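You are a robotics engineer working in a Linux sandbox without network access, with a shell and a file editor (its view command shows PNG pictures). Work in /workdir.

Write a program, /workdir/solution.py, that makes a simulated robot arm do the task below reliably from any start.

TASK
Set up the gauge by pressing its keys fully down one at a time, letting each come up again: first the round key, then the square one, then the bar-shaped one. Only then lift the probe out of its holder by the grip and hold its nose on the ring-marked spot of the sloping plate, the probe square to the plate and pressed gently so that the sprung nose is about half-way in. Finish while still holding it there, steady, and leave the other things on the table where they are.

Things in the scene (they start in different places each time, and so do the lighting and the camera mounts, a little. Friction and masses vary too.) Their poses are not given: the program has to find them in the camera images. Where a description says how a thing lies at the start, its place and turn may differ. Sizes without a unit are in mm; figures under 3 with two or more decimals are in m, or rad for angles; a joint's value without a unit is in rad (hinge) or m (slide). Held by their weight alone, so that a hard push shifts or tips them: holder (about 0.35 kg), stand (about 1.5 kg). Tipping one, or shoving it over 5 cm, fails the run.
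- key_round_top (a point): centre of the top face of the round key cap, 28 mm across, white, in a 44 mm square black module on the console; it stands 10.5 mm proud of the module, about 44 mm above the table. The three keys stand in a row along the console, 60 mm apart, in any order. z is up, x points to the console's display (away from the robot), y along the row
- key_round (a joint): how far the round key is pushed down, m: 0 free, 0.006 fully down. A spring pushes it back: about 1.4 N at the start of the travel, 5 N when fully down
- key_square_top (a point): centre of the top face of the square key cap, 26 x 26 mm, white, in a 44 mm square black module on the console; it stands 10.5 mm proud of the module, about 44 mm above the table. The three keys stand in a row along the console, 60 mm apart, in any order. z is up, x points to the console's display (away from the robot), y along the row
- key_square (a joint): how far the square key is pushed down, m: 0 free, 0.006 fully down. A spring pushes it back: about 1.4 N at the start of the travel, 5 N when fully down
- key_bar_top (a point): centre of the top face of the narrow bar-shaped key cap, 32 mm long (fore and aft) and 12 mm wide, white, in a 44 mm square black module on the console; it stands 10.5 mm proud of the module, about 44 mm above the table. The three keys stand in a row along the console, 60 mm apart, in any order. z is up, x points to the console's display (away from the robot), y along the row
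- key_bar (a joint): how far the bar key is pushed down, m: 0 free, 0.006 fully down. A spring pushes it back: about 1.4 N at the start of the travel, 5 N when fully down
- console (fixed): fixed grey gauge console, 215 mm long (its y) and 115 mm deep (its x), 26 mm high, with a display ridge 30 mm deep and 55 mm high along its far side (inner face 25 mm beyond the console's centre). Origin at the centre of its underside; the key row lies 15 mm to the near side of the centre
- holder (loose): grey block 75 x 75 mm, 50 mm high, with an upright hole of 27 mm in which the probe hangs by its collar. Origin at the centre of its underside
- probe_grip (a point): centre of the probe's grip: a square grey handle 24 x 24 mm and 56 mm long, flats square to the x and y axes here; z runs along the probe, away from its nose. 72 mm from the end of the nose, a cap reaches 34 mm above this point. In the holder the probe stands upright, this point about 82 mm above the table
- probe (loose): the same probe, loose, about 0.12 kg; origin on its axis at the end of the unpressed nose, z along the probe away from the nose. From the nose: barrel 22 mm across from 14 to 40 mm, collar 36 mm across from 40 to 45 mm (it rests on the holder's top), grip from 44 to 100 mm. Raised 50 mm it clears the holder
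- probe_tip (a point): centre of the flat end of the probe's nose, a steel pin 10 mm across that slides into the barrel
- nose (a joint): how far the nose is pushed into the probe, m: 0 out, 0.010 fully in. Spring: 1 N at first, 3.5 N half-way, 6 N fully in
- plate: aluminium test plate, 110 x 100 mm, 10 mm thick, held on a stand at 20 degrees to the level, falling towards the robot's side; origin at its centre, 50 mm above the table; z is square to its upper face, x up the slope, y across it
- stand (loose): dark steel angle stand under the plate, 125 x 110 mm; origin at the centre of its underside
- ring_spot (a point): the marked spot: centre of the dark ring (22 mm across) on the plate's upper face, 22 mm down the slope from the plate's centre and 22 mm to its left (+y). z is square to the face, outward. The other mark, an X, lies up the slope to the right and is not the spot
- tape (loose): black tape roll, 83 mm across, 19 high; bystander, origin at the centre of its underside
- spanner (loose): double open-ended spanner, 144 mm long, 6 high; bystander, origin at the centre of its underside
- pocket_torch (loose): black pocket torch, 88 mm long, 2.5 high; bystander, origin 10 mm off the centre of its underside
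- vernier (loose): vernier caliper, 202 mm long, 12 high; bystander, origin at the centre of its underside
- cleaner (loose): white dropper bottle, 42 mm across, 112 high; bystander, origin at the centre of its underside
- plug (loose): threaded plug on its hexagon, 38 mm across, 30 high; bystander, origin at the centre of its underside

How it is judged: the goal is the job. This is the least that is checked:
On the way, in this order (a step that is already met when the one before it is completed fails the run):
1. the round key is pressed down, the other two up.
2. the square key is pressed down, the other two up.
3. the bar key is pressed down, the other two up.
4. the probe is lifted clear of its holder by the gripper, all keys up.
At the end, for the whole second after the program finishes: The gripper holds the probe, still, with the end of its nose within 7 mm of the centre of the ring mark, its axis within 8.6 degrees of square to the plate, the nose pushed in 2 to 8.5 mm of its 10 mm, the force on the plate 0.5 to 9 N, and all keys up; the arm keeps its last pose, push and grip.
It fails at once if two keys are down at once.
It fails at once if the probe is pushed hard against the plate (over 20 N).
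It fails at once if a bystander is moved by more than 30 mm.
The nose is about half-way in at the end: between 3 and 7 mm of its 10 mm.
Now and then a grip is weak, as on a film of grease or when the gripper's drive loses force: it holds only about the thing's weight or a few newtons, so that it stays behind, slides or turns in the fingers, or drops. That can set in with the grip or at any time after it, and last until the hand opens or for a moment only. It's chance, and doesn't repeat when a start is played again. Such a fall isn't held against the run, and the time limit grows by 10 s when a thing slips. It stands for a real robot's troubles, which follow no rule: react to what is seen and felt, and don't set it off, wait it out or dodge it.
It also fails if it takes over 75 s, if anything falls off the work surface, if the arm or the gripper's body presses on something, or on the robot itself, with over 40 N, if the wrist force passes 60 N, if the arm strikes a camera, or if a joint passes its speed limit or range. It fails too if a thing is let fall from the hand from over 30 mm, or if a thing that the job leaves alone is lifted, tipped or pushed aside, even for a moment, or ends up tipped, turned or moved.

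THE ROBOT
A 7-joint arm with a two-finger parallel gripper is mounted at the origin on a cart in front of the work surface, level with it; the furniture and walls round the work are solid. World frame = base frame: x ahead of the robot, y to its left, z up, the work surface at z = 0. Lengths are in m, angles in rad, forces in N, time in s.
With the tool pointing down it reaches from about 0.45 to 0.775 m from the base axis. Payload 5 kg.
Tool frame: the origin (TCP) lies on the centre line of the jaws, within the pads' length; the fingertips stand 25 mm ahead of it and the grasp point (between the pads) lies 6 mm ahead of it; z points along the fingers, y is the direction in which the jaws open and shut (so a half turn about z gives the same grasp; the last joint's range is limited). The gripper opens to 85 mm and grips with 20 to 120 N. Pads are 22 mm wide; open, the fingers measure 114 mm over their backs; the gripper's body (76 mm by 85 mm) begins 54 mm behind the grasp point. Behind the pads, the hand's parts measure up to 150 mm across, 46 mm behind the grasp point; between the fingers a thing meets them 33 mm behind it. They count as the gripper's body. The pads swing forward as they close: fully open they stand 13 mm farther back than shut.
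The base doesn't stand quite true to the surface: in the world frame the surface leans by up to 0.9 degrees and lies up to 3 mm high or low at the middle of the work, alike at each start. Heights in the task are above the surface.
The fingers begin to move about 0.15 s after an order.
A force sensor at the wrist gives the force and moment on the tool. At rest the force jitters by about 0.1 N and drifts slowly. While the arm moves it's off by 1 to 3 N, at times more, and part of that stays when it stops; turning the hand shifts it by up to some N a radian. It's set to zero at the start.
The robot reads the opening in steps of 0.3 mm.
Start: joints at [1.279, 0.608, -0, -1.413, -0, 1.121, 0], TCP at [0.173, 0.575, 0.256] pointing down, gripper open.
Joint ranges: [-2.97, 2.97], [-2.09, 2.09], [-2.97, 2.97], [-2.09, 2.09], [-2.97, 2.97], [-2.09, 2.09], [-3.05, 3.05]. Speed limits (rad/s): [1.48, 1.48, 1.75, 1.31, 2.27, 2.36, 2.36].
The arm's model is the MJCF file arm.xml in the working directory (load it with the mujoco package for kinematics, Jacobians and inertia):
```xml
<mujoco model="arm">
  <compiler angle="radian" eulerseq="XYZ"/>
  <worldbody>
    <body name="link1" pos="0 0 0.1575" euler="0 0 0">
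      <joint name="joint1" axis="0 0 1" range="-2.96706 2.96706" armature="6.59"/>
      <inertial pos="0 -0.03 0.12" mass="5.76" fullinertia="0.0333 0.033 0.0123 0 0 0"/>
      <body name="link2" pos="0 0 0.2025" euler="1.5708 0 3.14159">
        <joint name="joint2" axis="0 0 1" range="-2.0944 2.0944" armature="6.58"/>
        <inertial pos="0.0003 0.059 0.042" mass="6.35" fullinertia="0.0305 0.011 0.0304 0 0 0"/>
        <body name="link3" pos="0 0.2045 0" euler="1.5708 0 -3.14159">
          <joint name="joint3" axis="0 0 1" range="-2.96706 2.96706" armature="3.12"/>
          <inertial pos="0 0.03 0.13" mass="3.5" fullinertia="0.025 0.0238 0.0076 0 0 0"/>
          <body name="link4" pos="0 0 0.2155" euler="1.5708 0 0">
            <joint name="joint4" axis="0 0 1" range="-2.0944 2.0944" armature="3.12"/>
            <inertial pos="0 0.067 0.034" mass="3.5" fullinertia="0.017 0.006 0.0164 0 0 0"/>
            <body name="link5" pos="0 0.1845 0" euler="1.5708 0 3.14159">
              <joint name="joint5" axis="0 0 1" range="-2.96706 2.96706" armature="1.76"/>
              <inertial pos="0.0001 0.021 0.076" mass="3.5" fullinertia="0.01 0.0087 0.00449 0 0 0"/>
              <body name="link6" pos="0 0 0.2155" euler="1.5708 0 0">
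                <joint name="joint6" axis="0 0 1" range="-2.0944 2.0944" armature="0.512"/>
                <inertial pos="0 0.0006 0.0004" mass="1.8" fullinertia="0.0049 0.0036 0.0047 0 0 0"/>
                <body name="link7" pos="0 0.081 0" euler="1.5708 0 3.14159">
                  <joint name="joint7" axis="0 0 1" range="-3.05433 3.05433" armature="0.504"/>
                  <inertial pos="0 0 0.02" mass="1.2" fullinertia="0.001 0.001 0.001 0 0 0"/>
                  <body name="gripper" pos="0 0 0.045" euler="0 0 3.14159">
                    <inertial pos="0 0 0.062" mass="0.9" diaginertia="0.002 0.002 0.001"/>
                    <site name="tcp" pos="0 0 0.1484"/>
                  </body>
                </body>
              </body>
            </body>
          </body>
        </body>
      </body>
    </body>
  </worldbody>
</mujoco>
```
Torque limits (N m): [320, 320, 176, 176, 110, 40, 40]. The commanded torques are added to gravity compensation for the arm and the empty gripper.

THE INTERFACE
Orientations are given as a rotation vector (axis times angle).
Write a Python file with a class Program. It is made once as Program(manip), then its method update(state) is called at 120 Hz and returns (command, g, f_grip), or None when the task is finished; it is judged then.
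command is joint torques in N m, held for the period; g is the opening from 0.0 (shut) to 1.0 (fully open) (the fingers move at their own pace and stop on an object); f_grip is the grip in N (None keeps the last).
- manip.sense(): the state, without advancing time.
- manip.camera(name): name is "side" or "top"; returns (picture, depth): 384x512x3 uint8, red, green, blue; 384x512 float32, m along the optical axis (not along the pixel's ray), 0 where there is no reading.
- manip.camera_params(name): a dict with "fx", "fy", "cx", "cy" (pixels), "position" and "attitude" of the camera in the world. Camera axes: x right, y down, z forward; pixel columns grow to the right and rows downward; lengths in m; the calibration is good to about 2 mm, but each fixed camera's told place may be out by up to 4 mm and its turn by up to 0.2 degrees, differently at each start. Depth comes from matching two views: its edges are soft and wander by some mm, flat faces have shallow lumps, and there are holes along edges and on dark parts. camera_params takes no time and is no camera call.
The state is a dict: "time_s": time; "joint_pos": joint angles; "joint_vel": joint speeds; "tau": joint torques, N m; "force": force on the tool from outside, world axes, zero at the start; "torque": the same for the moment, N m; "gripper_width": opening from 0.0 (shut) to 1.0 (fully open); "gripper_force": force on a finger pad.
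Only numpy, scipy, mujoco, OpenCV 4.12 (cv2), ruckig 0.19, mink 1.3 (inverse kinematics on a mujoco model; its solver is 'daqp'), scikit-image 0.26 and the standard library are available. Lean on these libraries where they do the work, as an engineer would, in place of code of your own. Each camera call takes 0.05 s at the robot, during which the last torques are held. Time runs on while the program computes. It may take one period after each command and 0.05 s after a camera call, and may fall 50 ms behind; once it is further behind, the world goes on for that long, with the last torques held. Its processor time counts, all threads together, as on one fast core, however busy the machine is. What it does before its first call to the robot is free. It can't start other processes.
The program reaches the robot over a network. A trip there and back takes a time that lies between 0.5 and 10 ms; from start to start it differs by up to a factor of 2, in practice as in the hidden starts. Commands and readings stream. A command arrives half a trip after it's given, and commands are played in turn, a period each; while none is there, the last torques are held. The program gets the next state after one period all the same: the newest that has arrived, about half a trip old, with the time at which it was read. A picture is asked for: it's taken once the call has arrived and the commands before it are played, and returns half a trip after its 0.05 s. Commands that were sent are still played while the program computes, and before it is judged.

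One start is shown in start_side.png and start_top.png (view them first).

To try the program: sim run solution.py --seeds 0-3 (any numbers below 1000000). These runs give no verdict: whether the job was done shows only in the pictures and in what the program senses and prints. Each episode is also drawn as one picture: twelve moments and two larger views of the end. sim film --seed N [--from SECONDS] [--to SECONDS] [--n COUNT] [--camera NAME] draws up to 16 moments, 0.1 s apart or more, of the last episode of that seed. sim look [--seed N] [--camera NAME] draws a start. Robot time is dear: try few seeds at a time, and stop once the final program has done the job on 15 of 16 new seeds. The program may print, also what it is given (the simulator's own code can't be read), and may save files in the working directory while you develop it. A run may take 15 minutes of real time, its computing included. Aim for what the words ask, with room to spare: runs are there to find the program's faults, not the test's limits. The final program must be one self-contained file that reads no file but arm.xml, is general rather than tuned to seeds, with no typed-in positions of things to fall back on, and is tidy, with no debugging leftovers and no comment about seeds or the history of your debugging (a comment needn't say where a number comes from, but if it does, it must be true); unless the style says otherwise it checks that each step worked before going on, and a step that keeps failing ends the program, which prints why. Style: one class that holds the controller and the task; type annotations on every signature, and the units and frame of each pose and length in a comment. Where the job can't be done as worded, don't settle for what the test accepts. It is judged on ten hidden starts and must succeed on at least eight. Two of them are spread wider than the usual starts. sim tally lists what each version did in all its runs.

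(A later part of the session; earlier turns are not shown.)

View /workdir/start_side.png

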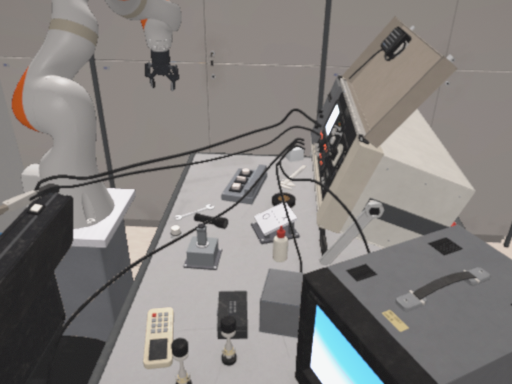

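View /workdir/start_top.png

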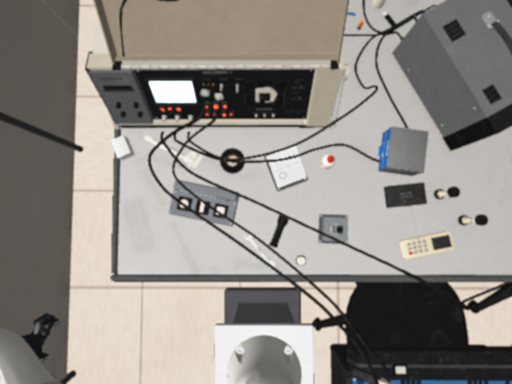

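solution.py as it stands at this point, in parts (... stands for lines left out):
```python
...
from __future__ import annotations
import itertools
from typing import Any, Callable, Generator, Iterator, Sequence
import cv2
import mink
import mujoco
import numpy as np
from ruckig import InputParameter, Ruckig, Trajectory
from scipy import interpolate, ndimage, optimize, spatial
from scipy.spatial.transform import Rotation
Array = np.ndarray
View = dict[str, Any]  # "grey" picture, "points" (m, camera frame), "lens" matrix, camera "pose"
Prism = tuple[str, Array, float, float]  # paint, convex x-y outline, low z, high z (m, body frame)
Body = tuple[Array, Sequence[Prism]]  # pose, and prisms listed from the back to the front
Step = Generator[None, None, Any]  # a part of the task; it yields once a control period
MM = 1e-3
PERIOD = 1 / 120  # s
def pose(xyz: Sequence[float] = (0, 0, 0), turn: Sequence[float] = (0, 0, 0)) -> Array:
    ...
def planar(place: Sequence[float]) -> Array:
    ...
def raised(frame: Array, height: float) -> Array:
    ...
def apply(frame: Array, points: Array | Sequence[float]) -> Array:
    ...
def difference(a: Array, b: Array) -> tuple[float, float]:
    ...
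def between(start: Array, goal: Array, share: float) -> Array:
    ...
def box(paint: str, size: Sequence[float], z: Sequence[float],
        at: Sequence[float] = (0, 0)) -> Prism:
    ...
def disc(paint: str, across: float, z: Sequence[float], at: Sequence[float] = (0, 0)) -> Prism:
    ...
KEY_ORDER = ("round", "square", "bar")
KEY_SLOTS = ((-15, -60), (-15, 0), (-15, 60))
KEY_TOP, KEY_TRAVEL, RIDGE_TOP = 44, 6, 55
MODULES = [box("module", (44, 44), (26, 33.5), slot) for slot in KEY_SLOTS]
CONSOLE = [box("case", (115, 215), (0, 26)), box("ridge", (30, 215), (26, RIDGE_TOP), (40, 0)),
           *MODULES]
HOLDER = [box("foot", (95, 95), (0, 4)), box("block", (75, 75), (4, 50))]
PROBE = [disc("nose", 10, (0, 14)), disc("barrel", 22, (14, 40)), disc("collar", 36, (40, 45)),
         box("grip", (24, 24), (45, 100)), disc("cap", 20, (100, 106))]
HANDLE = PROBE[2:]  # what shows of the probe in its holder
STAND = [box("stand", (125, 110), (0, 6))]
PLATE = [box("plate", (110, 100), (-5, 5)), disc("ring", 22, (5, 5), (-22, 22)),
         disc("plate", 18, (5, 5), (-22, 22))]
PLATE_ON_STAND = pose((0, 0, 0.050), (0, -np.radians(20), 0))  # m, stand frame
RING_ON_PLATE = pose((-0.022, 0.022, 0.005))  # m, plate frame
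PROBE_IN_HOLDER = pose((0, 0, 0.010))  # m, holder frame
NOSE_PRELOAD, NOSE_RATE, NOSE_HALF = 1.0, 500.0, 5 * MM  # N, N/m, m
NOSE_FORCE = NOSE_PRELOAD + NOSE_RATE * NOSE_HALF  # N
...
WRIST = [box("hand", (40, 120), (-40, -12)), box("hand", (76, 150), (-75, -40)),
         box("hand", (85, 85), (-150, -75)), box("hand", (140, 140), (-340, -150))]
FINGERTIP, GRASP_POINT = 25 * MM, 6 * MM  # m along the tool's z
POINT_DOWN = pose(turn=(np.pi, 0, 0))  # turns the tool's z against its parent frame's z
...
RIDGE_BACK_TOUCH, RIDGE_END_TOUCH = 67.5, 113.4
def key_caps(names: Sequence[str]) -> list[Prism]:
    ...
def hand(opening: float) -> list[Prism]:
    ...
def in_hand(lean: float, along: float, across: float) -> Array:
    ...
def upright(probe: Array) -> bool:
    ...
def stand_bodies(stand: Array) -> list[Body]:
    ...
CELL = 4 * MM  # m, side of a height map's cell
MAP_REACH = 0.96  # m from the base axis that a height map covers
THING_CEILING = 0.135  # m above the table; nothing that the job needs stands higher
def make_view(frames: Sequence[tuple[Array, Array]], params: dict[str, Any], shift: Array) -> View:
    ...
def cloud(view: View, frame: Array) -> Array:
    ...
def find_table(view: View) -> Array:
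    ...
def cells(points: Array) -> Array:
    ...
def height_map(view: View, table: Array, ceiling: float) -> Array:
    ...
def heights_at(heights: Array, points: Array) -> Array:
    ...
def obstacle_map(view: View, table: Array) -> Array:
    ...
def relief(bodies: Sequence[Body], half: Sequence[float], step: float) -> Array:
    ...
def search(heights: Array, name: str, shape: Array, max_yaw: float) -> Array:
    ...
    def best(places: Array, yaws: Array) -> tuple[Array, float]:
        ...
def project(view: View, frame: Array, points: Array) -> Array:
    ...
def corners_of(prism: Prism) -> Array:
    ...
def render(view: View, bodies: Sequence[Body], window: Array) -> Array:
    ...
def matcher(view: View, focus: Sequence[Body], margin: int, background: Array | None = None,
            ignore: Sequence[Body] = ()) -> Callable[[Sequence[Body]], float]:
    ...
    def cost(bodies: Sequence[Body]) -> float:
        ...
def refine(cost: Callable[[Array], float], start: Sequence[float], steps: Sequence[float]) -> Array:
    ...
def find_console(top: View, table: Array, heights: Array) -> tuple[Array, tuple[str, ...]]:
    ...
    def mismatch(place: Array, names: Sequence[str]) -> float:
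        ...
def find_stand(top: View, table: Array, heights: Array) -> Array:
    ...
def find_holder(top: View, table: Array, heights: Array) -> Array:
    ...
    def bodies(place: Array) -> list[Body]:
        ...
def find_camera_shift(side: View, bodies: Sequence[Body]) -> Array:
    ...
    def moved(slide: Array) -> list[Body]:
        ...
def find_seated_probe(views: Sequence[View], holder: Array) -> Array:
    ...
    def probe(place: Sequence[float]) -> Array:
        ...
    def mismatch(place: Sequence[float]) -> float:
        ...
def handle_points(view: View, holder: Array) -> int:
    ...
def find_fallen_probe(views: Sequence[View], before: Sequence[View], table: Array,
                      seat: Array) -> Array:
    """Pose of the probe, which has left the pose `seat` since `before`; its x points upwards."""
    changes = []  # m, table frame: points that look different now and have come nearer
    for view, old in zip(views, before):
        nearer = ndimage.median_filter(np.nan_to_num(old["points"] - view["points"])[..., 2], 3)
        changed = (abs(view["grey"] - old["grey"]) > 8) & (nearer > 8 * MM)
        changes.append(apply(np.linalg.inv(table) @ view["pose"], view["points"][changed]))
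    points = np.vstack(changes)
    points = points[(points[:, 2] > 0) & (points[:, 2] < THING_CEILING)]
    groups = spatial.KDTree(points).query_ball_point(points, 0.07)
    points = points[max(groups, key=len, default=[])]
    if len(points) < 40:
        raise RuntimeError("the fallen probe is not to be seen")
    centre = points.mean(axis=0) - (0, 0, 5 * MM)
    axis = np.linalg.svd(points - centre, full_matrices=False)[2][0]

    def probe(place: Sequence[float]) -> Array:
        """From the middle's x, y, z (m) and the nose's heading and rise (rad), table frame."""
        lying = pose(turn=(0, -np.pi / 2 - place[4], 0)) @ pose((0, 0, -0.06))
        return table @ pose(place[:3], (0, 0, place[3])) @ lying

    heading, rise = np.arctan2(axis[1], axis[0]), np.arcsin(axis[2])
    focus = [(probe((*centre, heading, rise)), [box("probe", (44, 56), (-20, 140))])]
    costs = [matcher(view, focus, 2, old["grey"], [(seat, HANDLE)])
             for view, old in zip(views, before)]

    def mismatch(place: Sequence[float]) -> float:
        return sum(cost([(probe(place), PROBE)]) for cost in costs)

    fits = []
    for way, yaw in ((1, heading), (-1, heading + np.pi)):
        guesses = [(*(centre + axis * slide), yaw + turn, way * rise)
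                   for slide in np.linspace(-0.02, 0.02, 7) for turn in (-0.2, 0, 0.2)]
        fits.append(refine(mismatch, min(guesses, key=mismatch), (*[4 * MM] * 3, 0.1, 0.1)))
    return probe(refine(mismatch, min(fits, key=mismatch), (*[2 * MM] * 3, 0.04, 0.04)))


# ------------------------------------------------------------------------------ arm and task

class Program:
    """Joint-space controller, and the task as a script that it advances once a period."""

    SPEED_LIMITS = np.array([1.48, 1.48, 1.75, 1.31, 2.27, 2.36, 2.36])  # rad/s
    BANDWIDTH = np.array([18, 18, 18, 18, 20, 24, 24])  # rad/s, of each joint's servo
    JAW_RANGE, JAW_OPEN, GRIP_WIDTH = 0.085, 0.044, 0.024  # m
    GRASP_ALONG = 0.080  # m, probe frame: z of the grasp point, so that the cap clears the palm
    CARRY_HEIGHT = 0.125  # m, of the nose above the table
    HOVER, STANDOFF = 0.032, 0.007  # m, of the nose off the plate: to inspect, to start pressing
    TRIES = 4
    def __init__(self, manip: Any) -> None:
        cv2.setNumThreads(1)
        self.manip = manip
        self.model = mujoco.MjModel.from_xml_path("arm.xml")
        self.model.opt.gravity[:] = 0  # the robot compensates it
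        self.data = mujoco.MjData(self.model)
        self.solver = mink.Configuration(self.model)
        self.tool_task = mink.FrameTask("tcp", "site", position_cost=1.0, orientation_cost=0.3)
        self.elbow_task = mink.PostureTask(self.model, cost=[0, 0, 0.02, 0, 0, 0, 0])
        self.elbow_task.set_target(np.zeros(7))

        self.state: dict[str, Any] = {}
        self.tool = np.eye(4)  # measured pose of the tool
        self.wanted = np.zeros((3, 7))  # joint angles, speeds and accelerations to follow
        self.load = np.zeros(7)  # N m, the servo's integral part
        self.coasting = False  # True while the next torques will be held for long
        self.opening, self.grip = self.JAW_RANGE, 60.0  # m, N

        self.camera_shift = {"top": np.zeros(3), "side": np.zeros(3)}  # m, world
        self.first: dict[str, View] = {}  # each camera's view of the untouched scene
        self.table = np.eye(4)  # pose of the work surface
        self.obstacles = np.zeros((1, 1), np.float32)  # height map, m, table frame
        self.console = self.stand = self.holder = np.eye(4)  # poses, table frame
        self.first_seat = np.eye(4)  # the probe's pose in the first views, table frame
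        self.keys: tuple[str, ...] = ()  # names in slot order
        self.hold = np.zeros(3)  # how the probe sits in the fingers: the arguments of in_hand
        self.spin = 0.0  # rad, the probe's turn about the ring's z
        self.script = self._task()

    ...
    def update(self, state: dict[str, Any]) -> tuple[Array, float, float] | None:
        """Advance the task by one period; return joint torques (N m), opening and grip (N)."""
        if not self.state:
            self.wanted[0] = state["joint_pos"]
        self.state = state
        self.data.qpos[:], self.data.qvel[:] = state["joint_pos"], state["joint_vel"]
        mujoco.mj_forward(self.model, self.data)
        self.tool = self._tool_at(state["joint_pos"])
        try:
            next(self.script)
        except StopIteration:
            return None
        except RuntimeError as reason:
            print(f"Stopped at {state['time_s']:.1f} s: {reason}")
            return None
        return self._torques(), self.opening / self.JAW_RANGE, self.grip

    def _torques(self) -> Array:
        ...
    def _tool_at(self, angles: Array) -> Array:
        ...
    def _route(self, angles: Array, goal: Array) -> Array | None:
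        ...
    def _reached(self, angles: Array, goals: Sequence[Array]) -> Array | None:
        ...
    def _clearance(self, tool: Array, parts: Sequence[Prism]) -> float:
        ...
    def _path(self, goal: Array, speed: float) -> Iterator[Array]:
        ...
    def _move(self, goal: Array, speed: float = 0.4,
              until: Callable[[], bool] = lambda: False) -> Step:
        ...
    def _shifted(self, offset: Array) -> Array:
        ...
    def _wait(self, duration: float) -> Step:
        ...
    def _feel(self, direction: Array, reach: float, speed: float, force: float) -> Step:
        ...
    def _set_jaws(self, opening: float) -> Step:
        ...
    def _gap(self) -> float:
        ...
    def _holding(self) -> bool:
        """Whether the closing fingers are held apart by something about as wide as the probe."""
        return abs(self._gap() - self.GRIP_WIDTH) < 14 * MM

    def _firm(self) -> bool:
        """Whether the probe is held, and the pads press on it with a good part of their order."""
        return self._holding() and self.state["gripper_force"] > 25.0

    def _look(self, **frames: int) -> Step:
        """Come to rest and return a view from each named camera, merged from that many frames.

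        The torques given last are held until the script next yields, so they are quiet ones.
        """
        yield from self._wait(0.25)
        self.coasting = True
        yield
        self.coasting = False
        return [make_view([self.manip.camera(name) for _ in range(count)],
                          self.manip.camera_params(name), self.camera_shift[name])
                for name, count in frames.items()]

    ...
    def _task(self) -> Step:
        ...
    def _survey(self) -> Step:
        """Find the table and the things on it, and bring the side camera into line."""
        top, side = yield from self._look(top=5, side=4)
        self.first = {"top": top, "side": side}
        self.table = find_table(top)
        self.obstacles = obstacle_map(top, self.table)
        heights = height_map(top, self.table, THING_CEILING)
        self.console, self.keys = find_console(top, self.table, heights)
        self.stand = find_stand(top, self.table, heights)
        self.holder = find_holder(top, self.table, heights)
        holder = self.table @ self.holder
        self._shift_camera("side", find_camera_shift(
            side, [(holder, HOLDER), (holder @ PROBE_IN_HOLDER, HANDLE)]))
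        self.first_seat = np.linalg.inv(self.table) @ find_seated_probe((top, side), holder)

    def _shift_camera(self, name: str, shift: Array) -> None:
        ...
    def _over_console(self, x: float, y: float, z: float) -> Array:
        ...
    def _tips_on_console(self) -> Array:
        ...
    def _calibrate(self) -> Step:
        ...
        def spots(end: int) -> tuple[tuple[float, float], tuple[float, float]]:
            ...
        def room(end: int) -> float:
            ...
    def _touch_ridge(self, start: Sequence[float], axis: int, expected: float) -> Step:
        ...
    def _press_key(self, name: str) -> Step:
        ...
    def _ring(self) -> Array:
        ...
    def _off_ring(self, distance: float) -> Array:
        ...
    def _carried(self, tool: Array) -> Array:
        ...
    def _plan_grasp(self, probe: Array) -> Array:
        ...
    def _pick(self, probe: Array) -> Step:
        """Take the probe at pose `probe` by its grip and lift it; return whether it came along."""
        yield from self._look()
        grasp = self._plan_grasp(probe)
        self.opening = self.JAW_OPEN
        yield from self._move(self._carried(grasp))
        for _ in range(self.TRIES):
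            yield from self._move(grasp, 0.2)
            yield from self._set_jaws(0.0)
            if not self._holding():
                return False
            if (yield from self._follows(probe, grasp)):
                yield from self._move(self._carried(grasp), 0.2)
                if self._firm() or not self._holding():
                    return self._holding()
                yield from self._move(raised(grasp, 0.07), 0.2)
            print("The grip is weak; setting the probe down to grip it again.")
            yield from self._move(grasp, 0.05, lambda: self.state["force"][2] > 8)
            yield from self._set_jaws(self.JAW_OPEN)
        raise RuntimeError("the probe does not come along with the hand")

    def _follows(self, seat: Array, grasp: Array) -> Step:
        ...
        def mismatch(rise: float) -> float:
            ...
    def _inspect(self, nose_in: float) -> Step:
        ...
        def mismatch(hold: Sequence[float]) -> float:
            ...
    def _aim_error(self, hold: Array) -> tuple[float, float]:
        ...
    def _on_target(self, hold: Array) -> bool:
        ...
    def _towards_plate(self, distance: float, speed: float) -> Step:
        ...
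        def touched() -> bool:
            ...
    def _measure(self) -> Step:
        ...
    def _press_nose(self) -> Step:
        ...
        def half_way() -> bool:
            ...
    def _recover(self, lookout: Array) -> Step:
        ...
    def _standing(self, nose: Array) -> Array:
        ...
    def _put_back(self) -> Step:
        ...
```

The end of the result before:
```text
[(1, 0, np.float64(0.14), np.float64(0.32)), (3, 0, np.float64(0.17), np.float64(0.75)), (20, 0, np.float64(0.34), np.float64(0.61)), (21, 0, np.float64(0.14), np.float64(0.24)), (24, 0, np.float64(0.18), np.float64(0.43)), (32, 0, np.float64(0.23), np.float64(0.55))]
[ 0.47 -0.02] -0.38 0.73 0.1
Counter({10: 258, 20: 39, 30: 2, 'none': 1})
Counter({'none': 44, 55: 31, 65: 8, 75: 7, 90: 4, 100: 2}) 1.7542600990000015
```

```bash
cd /workdir; python - <<'E'
s=open('solution.py').read()
def rep(a,b):
    global s
    assert s.count(a)==1,a
    s=s.replace(a,b)
def cut(a,b,new):
    global s
    i=s.index(a); j=s.index(b,i) if b else len(s); s=s[:i]+new+s[j:]
cut("    def _look(self","        return [make_view",'''    def _coast(self) -> Step:
        """Come to rest and give quiet torques, which are then held during a long computation."""
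        yield from self._wait(0.25)
        self.coasting = True
        yield
        self.coasting = False

    def _look(self, **frames: int) -> Step:
        """Come to rest and return a view from each named camera, merged from that many frames."""
        yield from self._coast()
''')
rep("        yield from self._look()\n","        yield from self._coast()\n")
rep("        self.opening, self.grip = self.JAW_RANGE, 60.0  # m, N\n","        self.opening = self.JAW_RANGE  # m, ordered gap between the pads\n")
rep("self.opening / self.JAW_RANGE, self.grip","self.opening / self.JAW_RANGE, self.GRIP_FORCE")
rep("    GRASP_ALONG =","    GRIP_FORCE = 60.0  # N\n    GRASP_ALONG =")
rep('self.state["gripper_force"] > 25.0','self.state["gripper_force"] > 0.4 * self.GRIP_FORCE')
rep('''        self.first_seat = np.linalg.inv(self.table) @ find_seated_probe((top, side), holder)
''','''        self.first_seat = np.linalg.inv(self.table) @ find_seated_probe((top, side), holder)
        print("Keys from left to right:", ", ".join(reversed(self.keys)))
''')
open('solution.py','w').write(s)
E
awk 'length>100{print FILENAME": "FNR}' solution.py; sed -n '/^class Program/,$p' solution.py
```

```text
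solution.py: 824
solution.py: 876
solution.py: 891
class Program:
    """Joint-space controller, and the task as a script that it advances once a period."""

    SPEED_LIMITS = np.array([1.48, 1.48, 1.75, 1.31, 2.27, 2.36, 2.36])  # rad/s
    BANDWIDTH = np.array([18, 18, 18, 18, 20, 24, 24])  # rad/s, of each joint's servo
    JAW_RANGE, JAW_OPEN, GRIP_WIDTH = 0.085, 0.044, 0.024  # m
    GRIP_FORCE = 60.0  # N
    GRASP_ALONG = 0.080  # m, probe frame: z of the grasp point, so that the cap clears the palm
    CARRY_HEIGHT = 0.125  # m, of the nose above the table
    HOVER, STANDOFF = 0.032, 0.007  # m, of the nose off the plate: to inspect, to start pressing
    TRIES = 4

    def __init__(self, manip: Any) -> None:
        cv2.setNumThreads(1)
        self.manip = manip
        self.model = mujoco.MjModel.from_xml_path("arm.xml")
        self.model.opt.gravity[:] = 0  # the robot compensates it
        self.data = mujoco.MjData(self.model)
        self.solver = mink.Configuration(self.model)
        self.tool_task = mink.FrameTask("tcp", "site", position_cost=1.0, orientation_cost=0.3)
        self.elbow_task = mink.PostureTask(self.model, cost=[0, 0, 0.02, 0, 0, 0, 0])
        self.elbow_task.set_target(np.zeros(7))

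        self.state: dict[str, Any] = {}
        self.tool = np.eye(4)  # measured pose of the tool
        self.wanted = np.zeros((3, 7))  # joint angles, speeds and accelerations to follow
        self.load = np.zeros(7)  # N m, the servo's integral part
        self.coasting = False  # True while the next torques will be held for long
        self.opening = self.JAW_RANGE  # m, ordered gap between the pads

        self.camera_shift = {"top": np.zeros(3), "side": np.zeros(3)}  # m, world
        self.first: dict[str, View] = {}  # each camera's view of the untouched scene
        self.table = np.eye(4)  # pose of the work surface
        self.obstacles = np.zeros((1, 1), np.float32)  # height map, m, table frame
        self.console = self.stand = self.holder = np.eye(4)  # poses, table frame
        self.first_seat = np.eye(4)  # the probe's pose in the first views, table frame
        self.keys: tuple[str, ...] = ()  # names in slot order
        self.hold = np.zeros(3)  # how the probe sits in the fingers: the arguments of in_hand
        self.spin = 0.0  # rad, the probe's turn about the ring's z
        self.script = self._task()

    # Controller

    def update(self, state: dict[str, Any]) -> tuple[Array, float, float] | None:
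        """Advance the task by one period; return joint torques (N m), opening and grip (N)."""
        if not self.state:
            self.wanted[0] = state["joint_pos"]
        self.state = state
        self.data.qpos[:], self.data.qvel[:] = state["joint_pos"], state["joint_vel"]
        mujoco.mj_forward(self.model, self.data)
        self.tool = self._tool_at(state["joint_pos"])
        try:
            next(self.script)
        except StopIteration:
            return None
        except RuntimeError as reason:
            print(f"Stopped at {state['time_s']:.1f} s: {reason}")
            return None
        return self._torques(), self.opening / self.JAW_RANGE, self.GRIP_FORCE

    def _torques(self) -> Array:
        """Computed-torque PID (N m); while coasting, only what carries the steady load."""
        if self.coasting:
            return self.load.copy()
        angles, speeds, accelerations = self.wanted
        inertia = np.zeros((7, 7))
        for column, unit in zip(inertia, np.eye(7)):
            mujoco.mj_mulM(self.model, self.data, column, unit)
        spring = inertia @ (self.BANDWIDTH ** 2 * (angles - self.data.qpos))
        self.load += 5 * PERIOD * spring
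        damping = 1.7 * self.BANDWIDTH * (speeds - self.data.qvel)
        return inertia @ (accelerations + damping) + spring + self.load + self.data.qfrc_bias

    def _tool_at(self, angles: Array) -> Array:
        """The tool's pose at the given joint angles (rad)."""
        self.solver.update(angles)
        return self.solver.get_transform_frame_to_world("tcp", "site").as_matrix()

    def _route(self, angles: Array, goal: Array) -> Array | None:
        """Joint angles (rad) at even steps from `angles` to the tool pose `goal`, if in reach."""
        start = self._tool_at(angles)
        distance, angle = difference(start, goal)
        knots = [angles]
        for share in np.linspace(0, 1, 3 + int(distance / 0.05 + angle / 0.2))[1:]:
            self.tool_task.set_target(mink.SE3.from_matrix(between(start, goal, share)))
            for _ in range(8):
                step = mink.solve_ik(self.solver, [self.tool_task, self.elbow_task], 1.0, "daqp",
                                     damping=1e-6, limits=[])
                self.solver.integrate_inplace(step, 1.0)
                if abs(step).max() < 2e-3:
                    break
            knots.append(self.solver.q.copy())
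            near_limit = (abs(knots[-1]) > self.model.jnt_range[:, 1] - 0.03).any()
            if abs(step).max() >= 2e-3 or near_limit or abs(knots[-1] - knots[-2]).max() > 0.6:
                return None
        return np.array(knots)

    def _reached(self, angles: Array, goals: Sequence[Array]) -> Array | None:
        """Joint angles (rad) after passing through these tool poses; None if one is awkward.

        Awkward means out of reach, with the wrist nearly straight or the elbow nearly folded.
        """
        for goal in goals:
            knots = self._route(angles, goal)
            if knots is None or knots[-1, 5] < 0.25 or knots[-1, 3] < -2.04:
                return None
            angles = knots[-1]
        return angles

    def _clearance(self, tool: Array, parts: Sequence[Prism]) -> float:
        """Least height (m) above the obstacle map of these boxes (tool frame) at pose `tool`."""
        spans = [(corners.min(axis=0), corners.max(axis=0)) for corners in map(corners_of, parts)]
        shares = np.array(list(itertools.product(np.linspace(0, 1, 7), repeat=3)))
        points = np.vstack([low + shares * (high - low) for low, high in spans])
        points = apply(np.linalg.inv(self.table) @ tool, points)
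        return float((points[:, 2] - heights_at(self.obstacles, points)).min())

    def _path(self, goal: Array, speed: float) -> Iterator[Array]:
        """Joint angles, speeds and accelerations, a set a period, to the tool pose `goal`."""
        knots = self._route(self.wanted[0].copy(), goal)
        if knots is None:
            raise RuntimeError(f"the arm cannot reach {np.round(goal[:3, 3], 3)}")
        distance, angle = difference(self._tool_at(knots[0]), goal)
        length = max(distance, 0.3 * angle, 1e-5)  # m; a turn counts as its arc at 0.3 m
        stations = np.linspace(0, length, len(knots))
        curve = interpolate.CubicSpline(stations, knots)
        strain = (abs(curve(stations, 1)) / self.SPEED_LIMITS).max() + 1e-9  # s/m
        request, timing = InputParameter(1), Trajectory(1)
        request.target_position, request.max_velocity = [length], [min(speed, 0.7 / strain)]
        request.max_acceleration, request.max_jerk = [min(1.0, 3 / strain)], [8.0]
        Ruckig(1).calculate(request, timing)
        for time in np.arange(PERIOD, timing.duration + PERIOD, PERIOD):
            (s,), (rate,), (gain,) = timing.at_time(min(time, timing.duration))
            yield np.array([curve(s), curve(s, 1) * rate,
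                            curve(s, 2) * rate ** 2 + curve(s, 1) * gain])

    def _move(self, goal: Array, speed: float = 0.4,
              until: Callable[[], bool] = lambda: False) -> Step:
        """Move the tool to the pose `goal` at up to `speed` (m/s); True if `until` stopped it."""
        stopped, rest = False, self.state["force"].copy()
        for self.wanted in self._path(goal, speed):
            yield
            if stopped := until():
                break
            if np.linalg.norm(self.state["force"] - rest) > 40:
                raise RuntimeError("the hand ran into something")
        self.wanted[1:] = 0
        return stopped

    def _shifted(self, offset: Array) -> Array:
        """The commanded tool pose moved by `offset` (m, world)."""
        return pose(offset) @ self._tool_at(self.wanted[0])

    def _wait(self, duration: float) -> Step:
        """Stand still for `duration` (s); return the mean wrist force (N, world) meanwhile."""
        forces = []
        for _ in range(round(duration / PERIOD)):
            yield
            forces.append(self.state["force"].copy())
        return np.mean(forces, axis=0)

    def _feel(self, direction: Array, reach: float, speed: float, force: float) -> Step:
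        """Advance up to `reach` (m) along `direction` (world) until `force` (N) resists.

        Returns whether it did.
        """
        yield from self._wait(0.1)
        rest = yield from self._wait(0.1)
        return (yield from self._move(self._shifted(direction * reach), speed,
                                      lambda: (rest - self.state["force"]) @ direction > force))

    def _set_jaws(self, opening: float) -> Step:
        """Order the opening (m) and wait until the fingers rest; return their gap (m)."""
        self.opening = opening
        yield from self._wait(0.2)
        for _ in range(20):
            before = self._gap()
            yield from self._wait(0.1)
            if abs(self._gap() - before) < 0.5 * MM:
                break
        return self._gap()

    def _gap(self) -> float:
        """The measured gap between the pads (m)."""
        return self.state["gripper_width"] * self.JAW_RANGE

    def _holding(self) -> bool:
        """Whether the closing fingers are held apart by something about as wide as the probe."""
        return abs(self._gap() - self.GRIP_WIDTH) < 14 * MM

    def _firm(self) -> bool:
        """Whether the probe is held, and the pads press on it with a good part of their order."""
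        return self._holding() and self.state["gripper_force"] > 0.4 * self.GRIP_FORCE

    def _coast(self) -> Step:
        """Come to rest and give quiet torques, which are then held during a long computation."""
        yield from self._wait(0.25)
        self.coasting = True
        yield
        self.coasting = False

    def _look(self, **frames: int) -> Step:
        """Come to rest and return a view from each named camera, merged from that many frames."""
        yield from self._coast()
        return [make_view([self.manip.camera(name) for _ in range(count)],
                          self.manip.camera_params(name), self.camera_shift[name])
                for name, count in frames.items()]

    # Task

    def _task(self) -> Step:
        """The whole job; a step that keeps failing raises RuntimeError."""
        yield from self._survey()
        lookout = self._tool_at(self.wanted[0])
        yield from self._calibrate()
        for name in KEY_ORDER:
            yield from self._press_key(name)
        yield from self._move(self._shifted(np.array([0, 0, 0.12])))
        probe = self.table @ self.first_seat
        for _ in range(self.TRIES):
            if (yield from self._pick(probe)) and (yield from self._measure()):
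                print(f"Done at {self.state['time_s']:.1f} s: the nose is held on the ring.")
                return
            probe = yield from self._recover(lookout)
        raise RuntimeError("the probe keeps slipping from the grip")

    def _survey(self) -> Step:
        """Find the table and the things on it, and bring the side camera into line."""
        top, side = yield from self._look(top=5, side=4)
        self.first = {"top": top, "side": side}
        self.table = find_table(top)
        self.obstacles = obstacle_map(top, self.table)
        heights = height_map(top, self.table, THING_CEILING)
        self.console, self.keys = find_console(top, self.table, heights)
        self.stand = find_stand(top, self.table, heights)
        self.holder = find_holder(top, self.table, heights)
        holder = self.table @ self.holder
        self._shift_camera("side", find_camera_shift(
            side, [(holder, HOLDER), (holder @ PROBE_IN_HOLDER, HANDLE)]))
        self.first_seat = np.linalg.inv(self.table) @ find_seated_probe((top, side), holder)
        print("Keys from left to right:", ", ".join(reversed(self.keys)))

    def _shift_camera(self, name: str, shift: Array) -> None:
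        """Correct a camera's place by `shift` (m, world)."""
        self.camera_shift[name] += shift
        self.first[name]["pose"][:3, 3] += shift

    def _over_console(self, x: float, y: float, z: float) -> Array:
        """Tool pose with the shut fingertips at x, y, z (mm, console frame), jaws along its x."""
        tips = pose(np.array([x, y, z]) * MM, (0, 0, np.pi / 2)) @ POINT_DOWN
        return self.table @ self.console @ tips @ pose((0, 0, -FINGERTIP))

    def _tips_on_console(self) -> Array:
        """Measured middle of the shut fingertips (mm, console frame)."""
        return apply(np.linalg.inv(self.table @ self.console) @ self.tool, (0, 0, FINGERTIP)) / MM

    def _calibrate(self) -> Step:
        """Touch the top, an end and the back of the console's ridge to correct the cameras."""
        gap, above, low = 13, RIDGE_TOP + 15, RIDGE_TOP - 10  # mm, console frame

        def spots(end: int) -> tuple[tuple[float, float], tuple[float, float]]:
            """Where the fingers start to feel for this end and for the back (mm, console frame)."""
            return (40, end * (RIDGE_END_TOUCH + gap)), (RIDGE_BACK_TOUCH + gap, end * 90)

        def room(end: int) -> float:
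            """The hand's clearance (m) at this end of the ridge, up to what is ample."""
            goals = [self._over_console(*spot, low) for spot in spots(end)]
            if self._reached(self.wanted[0], goals) is None:
                return -np.inf
            return min(0.01, *(self._clearance(goal, WRIST) for goal in goals))

        end = max((1, -1), key=room)
        beside, behind = spots(end)
        self.opening = 0.0
        yield from self._move(self._over_console(40, end * 90, above + 40))
        yield from self._touch_ridge((40, end * 90, above), 2, RIDGE_TOP)
        yield from self._move(self._over_console(*beside, above))
        yield from self._touch_ridge((*beside, low), 1, end * RIDGE_END_TOUCH)
        yield from self._move(self._over_console(behind[0], beside[1], low))
        yield from self._touch_ridge((*behind, low), 0, RIDGE_BACK_TOUCH)
        yield from self._move(self._over_console(*behind, above))

    def _touch_ridge(self, start: Sequence[float], axis: int, expected: float) -> Step:
        """Feel from `start` along one axis for a contact at `expected` (mm, console frame).

        The scene and the cameras are moved by what it is off; the fingers return to `start`.
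        """
        unit = (self.table @ self.console)[:3, axis]
        travel = expected - start[axis]  # mm
        for _ in range(self.TRIES):
            yield from self._move(self._over_console(*start))
            felt = yield from self._feel(np.sign(travel) * unit, 2 * abs(travel) * MM, 0.016, 5.0)
            error = self._tips_on_console()[axis] - expected  # mm
            yield from self._move(self._over_console(*start))
            if felt and abs(error) < abs(travel) - 1:
                self.table = pose(unit * error * MM) @ self.table
                for name in self.camera_shift:
                    self._shift_camera(name, unit * error * MM)
                return
        raise RuntimeError("the console's ridge is not where the camera shows it")

    def _press_key(self, name: str) -> Step:
        """Push one key against its stop, check how deep it went, and let it come up."""
        slot = KEY_SLOTS[self.keys.index(name)]
        above = self._over_console(*slot, RIDGE_TOP + 12)
        yield from self._move(above)
        for _ in range(self.TRIES):
            yield from self._move(self._over_console(*slot, KEY_TOP + 4))
            felt = yield from self._feel(-self.table[:3, 2], 0.014, 0.014, 9.0)
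            yield from self._move(self._shifted(-0.4 * MM * self.table[:3, 2]))
            yield from self._wait(0.25)
            depth = KEY_TOP - self._tips_on_console()[2]  # mm
            yield from self._move(above)
            if felt and abs(depth - KEY_TRAVEL) < 2:
                return
        raise RuntimeError(f"the {name} key does not go fully down")

    def _ring(self) -> Array:
        """Pose of the ring's centre; its z is square to the plate."""
        return self.table @ self.stand @ PLATE_ON_STAND @ RING_ON_PLATE

    def _off_ring(self, distance: float) -> Array:
        """Tool pose that holds the probe square to the plate, `distance` (m) off the ring."""
        probe = self._ring() @ pose((0, 0, distance), (0, 0, self.spin))
        return probe @ np.linalg.inv(in_hand(*self.hold))

    def _carried(self, tool: Array) -> Array:
        """The tool pose moved up or down to bring the held probe's nose to the carrying height."""
        nose = (np.linalg.inv(self.table) @ tool @ in_hand(*self.hold))[2, 3]
        return raised(tool, self.CARRY_HEIGHT - nose)

    def _plan_grasp(self, probe: Array) -> Array:
        """Choose hold and spin so that the probe at pose `probe` can be taken and applied.

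        Returns the tool's pose for the grasp. The hand leans on the grip: this keeps the arm in
        reach of a near plate, and above the table when the probe lies on it.
        """
        seated = upright(probe)
        stand_yaw = np.arctan2(self.stand[1, 0], self.stand[0, 0])
        leans = np.radians((10, 20, 30, 0, -10) if seated else (55, 65, 45, 75, 90, 100))
        spins = np.radians((0, 20, -20) if seated else (30, 50, 0, 70, -30, -50, 90, -75)) - stand_yaw
        for lean, half_turn in itertools.product(leans, (0,) if seated else (0, np.pi)):
            for along, across in itertools.product((0, 8 * MM), np.arange(0, 15, 2) * MM):
                self.hold = np.array([lean, self.GRASP_ALONG + along, across])
                self.hold[[0, 2]] *= np.cos(half_turn)
                grasp = probe @ planar((0, 0, half_turn)) @ np.linalg.inv(in_hand(*self.hold))
                if seated or self._clearance(grasp, hand(self.JAW_OPEN)) > 2 * MM:
                    break
            else:
                continue
            above = self._carried(grasp)
            lifted = self._reached(self.wanted[0], [above, grasp, above])
            for self.spin in () if lifted is None else spins + half_turn:
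                hover, pressed = self._off_ring(self.HOVER), self._off_ring(-0.01)
                if ((seated or self._clearance(pressed, WRIST) > 5 * MM) and
                        self._reached(lifted, [self._carried(hover), hover, pressed]) is not None):
                    return grasp
        raise RuntimeError("no grasp on the probe lets the arm bring it to the ring")

    def _pick(self, probe: Array) -> Step:
        """Take the probe at pose `probe` by its grip and lift it; return whether it came along."""
        yield from self._coast()
        grasp = self._plan_grasp(probe)
        self.opening = self.JAW_OPEN
        yield from self._move(self._carried(grasp))
        for _ in range(self.TRIES):
            yield from self._move(grasp, 0.2)
            yield from self._set_jaws(0.0)
            if not self._holding():
                return False
            if (yield from self._follows(probe, grasp)):
                yield from self._move(self._carried(grasp), 0.2)
                if self._firm() or not self._holding():
                    return self._holding()
                yield from self._move(raised(grasp, 0.07), 0.2)
            print("The grip is weak; setting the probe down to grip it again.")
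            yield from self._move(grasp, 0.05, lambda: self.state["force"][2] > 8)
            yield from self._set_jaws(self.JAW_OPEN)
        raise RuntimeError("the probe does not come along with the hand")

    def _follows(self, seat: Array, grasp: Array) -> Step:
        """Begin the lift from the tool pose `grasp`, and see whether the probe leaves `seat`."""
        lift = 0.020  # m, which leaves the barrel in the hole
        yield from self._move(raised(grasp, lift), 0.1)
        if not upright(seat):
            return self._firm()
        side, = yield from self._look(side=1)
        cost = matcher(side, [(seat, [disc("probe", 38, (40, 80))])], 2,
                       ignore=[(self.tool, hand(self.GRIP_WIDTH + 2 * MM))])

        def mismatch(rise: float) -> float:
            barrel = disc("barrel", 22, (40 - rise / MM, 40))
            return cost([(self.table @ self.holder, HOLDER), (raised(seat, rise), [barrel, *HANDLE])])

        rise = min(np.arange(0, lift + 5 * MM, MM), key=mismatch)
        return rise > lift - 5 * MM and self._firm()

    def _inspect(self, nose_in: float) -> Step:
        """Return how the side camera sees the probe held, as in `self.hold`; None if it is gone.

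        `nose_in` (m) is how far the nose is taken to be pushed in.
        """
        side, = yield from self._look(side=1)
        if not self._holding():
            return None
        lean, along, across = self.hold
        prisms = [disc("nose", 10, (nose_in / MM, 14)), *PROBE[1:]]
        sweep = [(self.tool @ in_hand(lean + turn, 0.105, across), [box("probe", (30, 30), (0, 95))])
                 for turn in np.linspace(-0.6, 0.6, 5)]
        cost = matcher(side, sweep, 2, self.first["side"]["grey"],
                       [(self.tool, hand(self.GRIP_WIDTH + 2 * MM)),
                        (self.table @ self.first_seat, HANDLE)])

        def mismatch(hold: Sequence[float]) -> float:
            return cost([(self.tool @ in_hand(*hold), prisms)])

        guesses = itertools.product(lean + np.linspace(-0.6, 0.6, 11),
                                    np.arange(0.068, 0.111, 0.006), [across])
        hold = refine(mismatch, min([self.hold, *guesses], key=mismatch), (0.05, 2 * MM, 2 * MM))
        yield from self._wait(0.05)
        return hold if self._holding() else None

    def _aim_error(self, hold: Array) -> tuple[float, float]:
        """How far (m) the nose is off the ring's axis, and the probe's tilt (rad) against it."""
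        probe = np.linalg.inv(self._ring()) @ self.tool @ in_hand(*hold)
        return float(np.hypot(*probe[:2, 3])), float(np.arccos(min(probe[2, 2], 1)))

    def _on_target(self, hold: Array) -> bool:
        """Whether the probe, sitting in the fingers as `hold` says, points square at the ring."""
        distance, tilt = self._aim_error(hold)
        return distance < 3.5 * MM and tilt < np.radians(4.5)

    def _towards_plate(self, distance: float, speed: float) -> Step:
        """Bring the nose to `distance` (m) off the ring at `speed` (m/s), or to an early touch."""
        normal, rest = self._ring()[:3, 2], self.state["force"].copy()
        pushes = [0.0] * 5  # N, the latest forces along the normal

        def touched() -> bool:
            pushes.append((self.state["force"] - rest) @ normal)
            return min(pushes[-5:]) > 4.5

        return (yield from self._move(self._off_ring(distance), speed, touched))

    def _measure(self) -> Step:
        """Bring the held probe to the ring and press its nose half-way in; return if it holds."""
        yield from self._move(self._carried(self._off_ring(self.HOVER)), 0.3)
        presses = 0
        for _ in range(self.TRIES + 1):
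            if not self._holding() or presses == 2:
                break
            yield from self._towards_plate(self.HOVER, 0.1)
            hold = yield from self._inspect(0.0)
            if hold is None:
                break
            slide, self.hold = abs(hold[1] - self.hold[1]), hold
            if slide > 6 * MM or not self._on_target(hold):
                print("The probe has moved in the fingers; aiming anew.")
                if self._reached(self.wanted[0], [self._off_ring(-0.01)]) is None:
                    break
                if not self._on_target(hold):
                    continue
            if (yield from self._press_nose()):
                return True
            print("The probe did not settle on the ring.")
            presses += 1
        return False

    def _press_nose(self) -> Step:
        """Press until the spring's force says half-way; check it by travel, sight and rest."""
        normal = self._ring()[:3, 2]
        yield from self._wait(0.2)
        rest = yield from self._wait(0.1)
        if (yield from self._towards_plate(self.STANDOFF, 0.05)):
            return False
        yield from self._wait(0.2)
        fresh = yield from self._wait(0.2)
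        if (fresh - rest) @ normal < 0.7:  # N; more means that the probe has slid onto the plate
            rest = fresh
        trace: list[tuple[float, float]] = []  # tool's place (m) and force (N) along the normal

        def half_way() -> bool:
            trace.append((self.tool[:3, 3] @ normal, (self.state["force"] - rest) @ normal))
            return np.mean([force for _, force in trace[-8:]]) > NOSE_FORCE - 0.1

        # The reach allows for a probe that slides up in the fingers until its cap meets the palm.
        reach = self.hold[1] - self.GRASP_ALONG + 0.020  # m
        stopped = yield from self._move(self._off_ring(-reach), 0.006,
                                        lambda: half_way() or not self._holding())
        if not (stopped and self._holding()):
            return False
        for _ in range(self.TRIES):
            force = ((yield from self._wait(0.2)) - rest) @ normal
            if abs(force - NOSE_FORCE) < 0.15:
                break
            excess = np.clip((force - NOSE_FORCE) / NOSE_RATE, -1.5 * MM, 1.5 * MM)
            yield from self._move(self._shifted(normal * excess), 0.006)
        hold = yield from self._inspect(NOSE_HALF)
        if hold is None:
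            return False
        yield from self._wait(0.3)
        force = ((yield from self._wait(0.2)) - rest) @ normal
        # The nose's depth is the travel since the touch, or, if the probe slid, the depth seen.
        places, forces = np.array(trace).T
        free = ndimage.median_filter(forces, 9) < 0.6 * NOSE_PRELOAD
        depth = places[np.flatnonzero(free).max(initial=0)] - self.tool[:3, 3] @ normal
        slack = 1.5 * MM
        if abs(hold[1] - self.hold[1]) > 1.5 * MM or not free.any():
            depth, slack = -(np.linalg.inv(self._ring()) @ self.tool @ in_hand(*hold))[2, 3], 3 * MM
        self.hold = hold
        distance, tilt = self._aim_error(hold)
        print(f"Nose in by {depth / MM:.1f} mm with {force:.1f} N, {distance / MM:.1f} mm off the "
              f"ring's centre, {np.degrees(tilt):.1f} degrees off square; "
              f"grip {self.state['gripper_force']:.0f} N.")
        return (self._holding() and self._on_target(hold)
                and abs(force - NOSE_FORCE) < 0.6 and abs(depth - NOSE_HALF) < slack)

    def _recover(self, lookout: Array) -> Step:
        """Put a badly held probe back, then look from the tool pose `lookout` for its pose."""
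        if self._holding():
            print("The probe does not stay put in the fingers; putting it back to take it afresh.")
            yield from self._put_back()
        else:
            print("The probe is out of the hand; looking for it.")
        yield from self._set_jaws(self.JAW_OPEN)
        yield from self._move(self._shifted(np.array([0, 0, max(0.2 - self.tool[2, 3], 0.01)])))
        yield from self._move(lookout)
        top, side = yield from self._look(top=4, side=4)
        self.obstacles = np.minimum(self.obstacles, obstacle_map(top, self.table))
        holder = self.table @ self.holder
        if handle_points(side, holder) < 0.7 * handle_points(self.first["side"], holder):
            return find_fallen_probe((top, side), (self.first["top"], self.first["side"]),
                                     self.table, self.table @ self.first_seat)
        self.holder = find_holder(top, self.table, height_map(top, self.table, THING_CEILING))
        return find_seated_probe((top, side), self.table @ self.holder)

    def _standing(self, nose: Array) -> Array:
        """Tool pose that stands the held probe upright, its nose at the point `nose` (m, world)."""
        probe = self.tool @ in_hand(*self.hold)
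        righting = Rotation.align_vectors([self.table[:3, 2]], [probe[:3, 2]])[0].as_rotvec()
        probe = pose(turn=righting) @ probe
        probe[:3, 3] = nose
        return probe @ np.linalg.inv(in_hand(*self.hold))

    def _put_back(self) -> Step:
        """Stand the held probe upright, see how it hangs, and lower it into its holder."""
        yield from self._move(self._off_ring(self.HOVER), 0.05)
        over_plate = self._standing(apply(self._ring(), (0, 0, self.HOVER)))
        yield from self._move(over_plate, 0.2)
        hold = yield from self._inspect(0.0)
        if hold is None:
            return
        self.hold = hold
        seated = self._standing((self.table @ self.holder @ PROBE_IN_HOLDER)[:3, 3])
        yield from self._move(self._carried(over_plate), 0.2)
        yield from self._move(self._carried(seated), 0.2)
        for nudge in (0, 3 * MM, -3 * MM):  # m along the world's x, where the sight is least sure
            yield from self._move(pose((nudge, 0, 0.045)) @ seated, 0.1)
            yield from self._feel(-self.table[:3, 2], 0.048, 0.03, 4.0)
            if self.tool[2, 3] < seated[2, 3] + 0.015 or not self._holding():
                return
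        raise RuntimeError("the probe does not go back into its holder")
```

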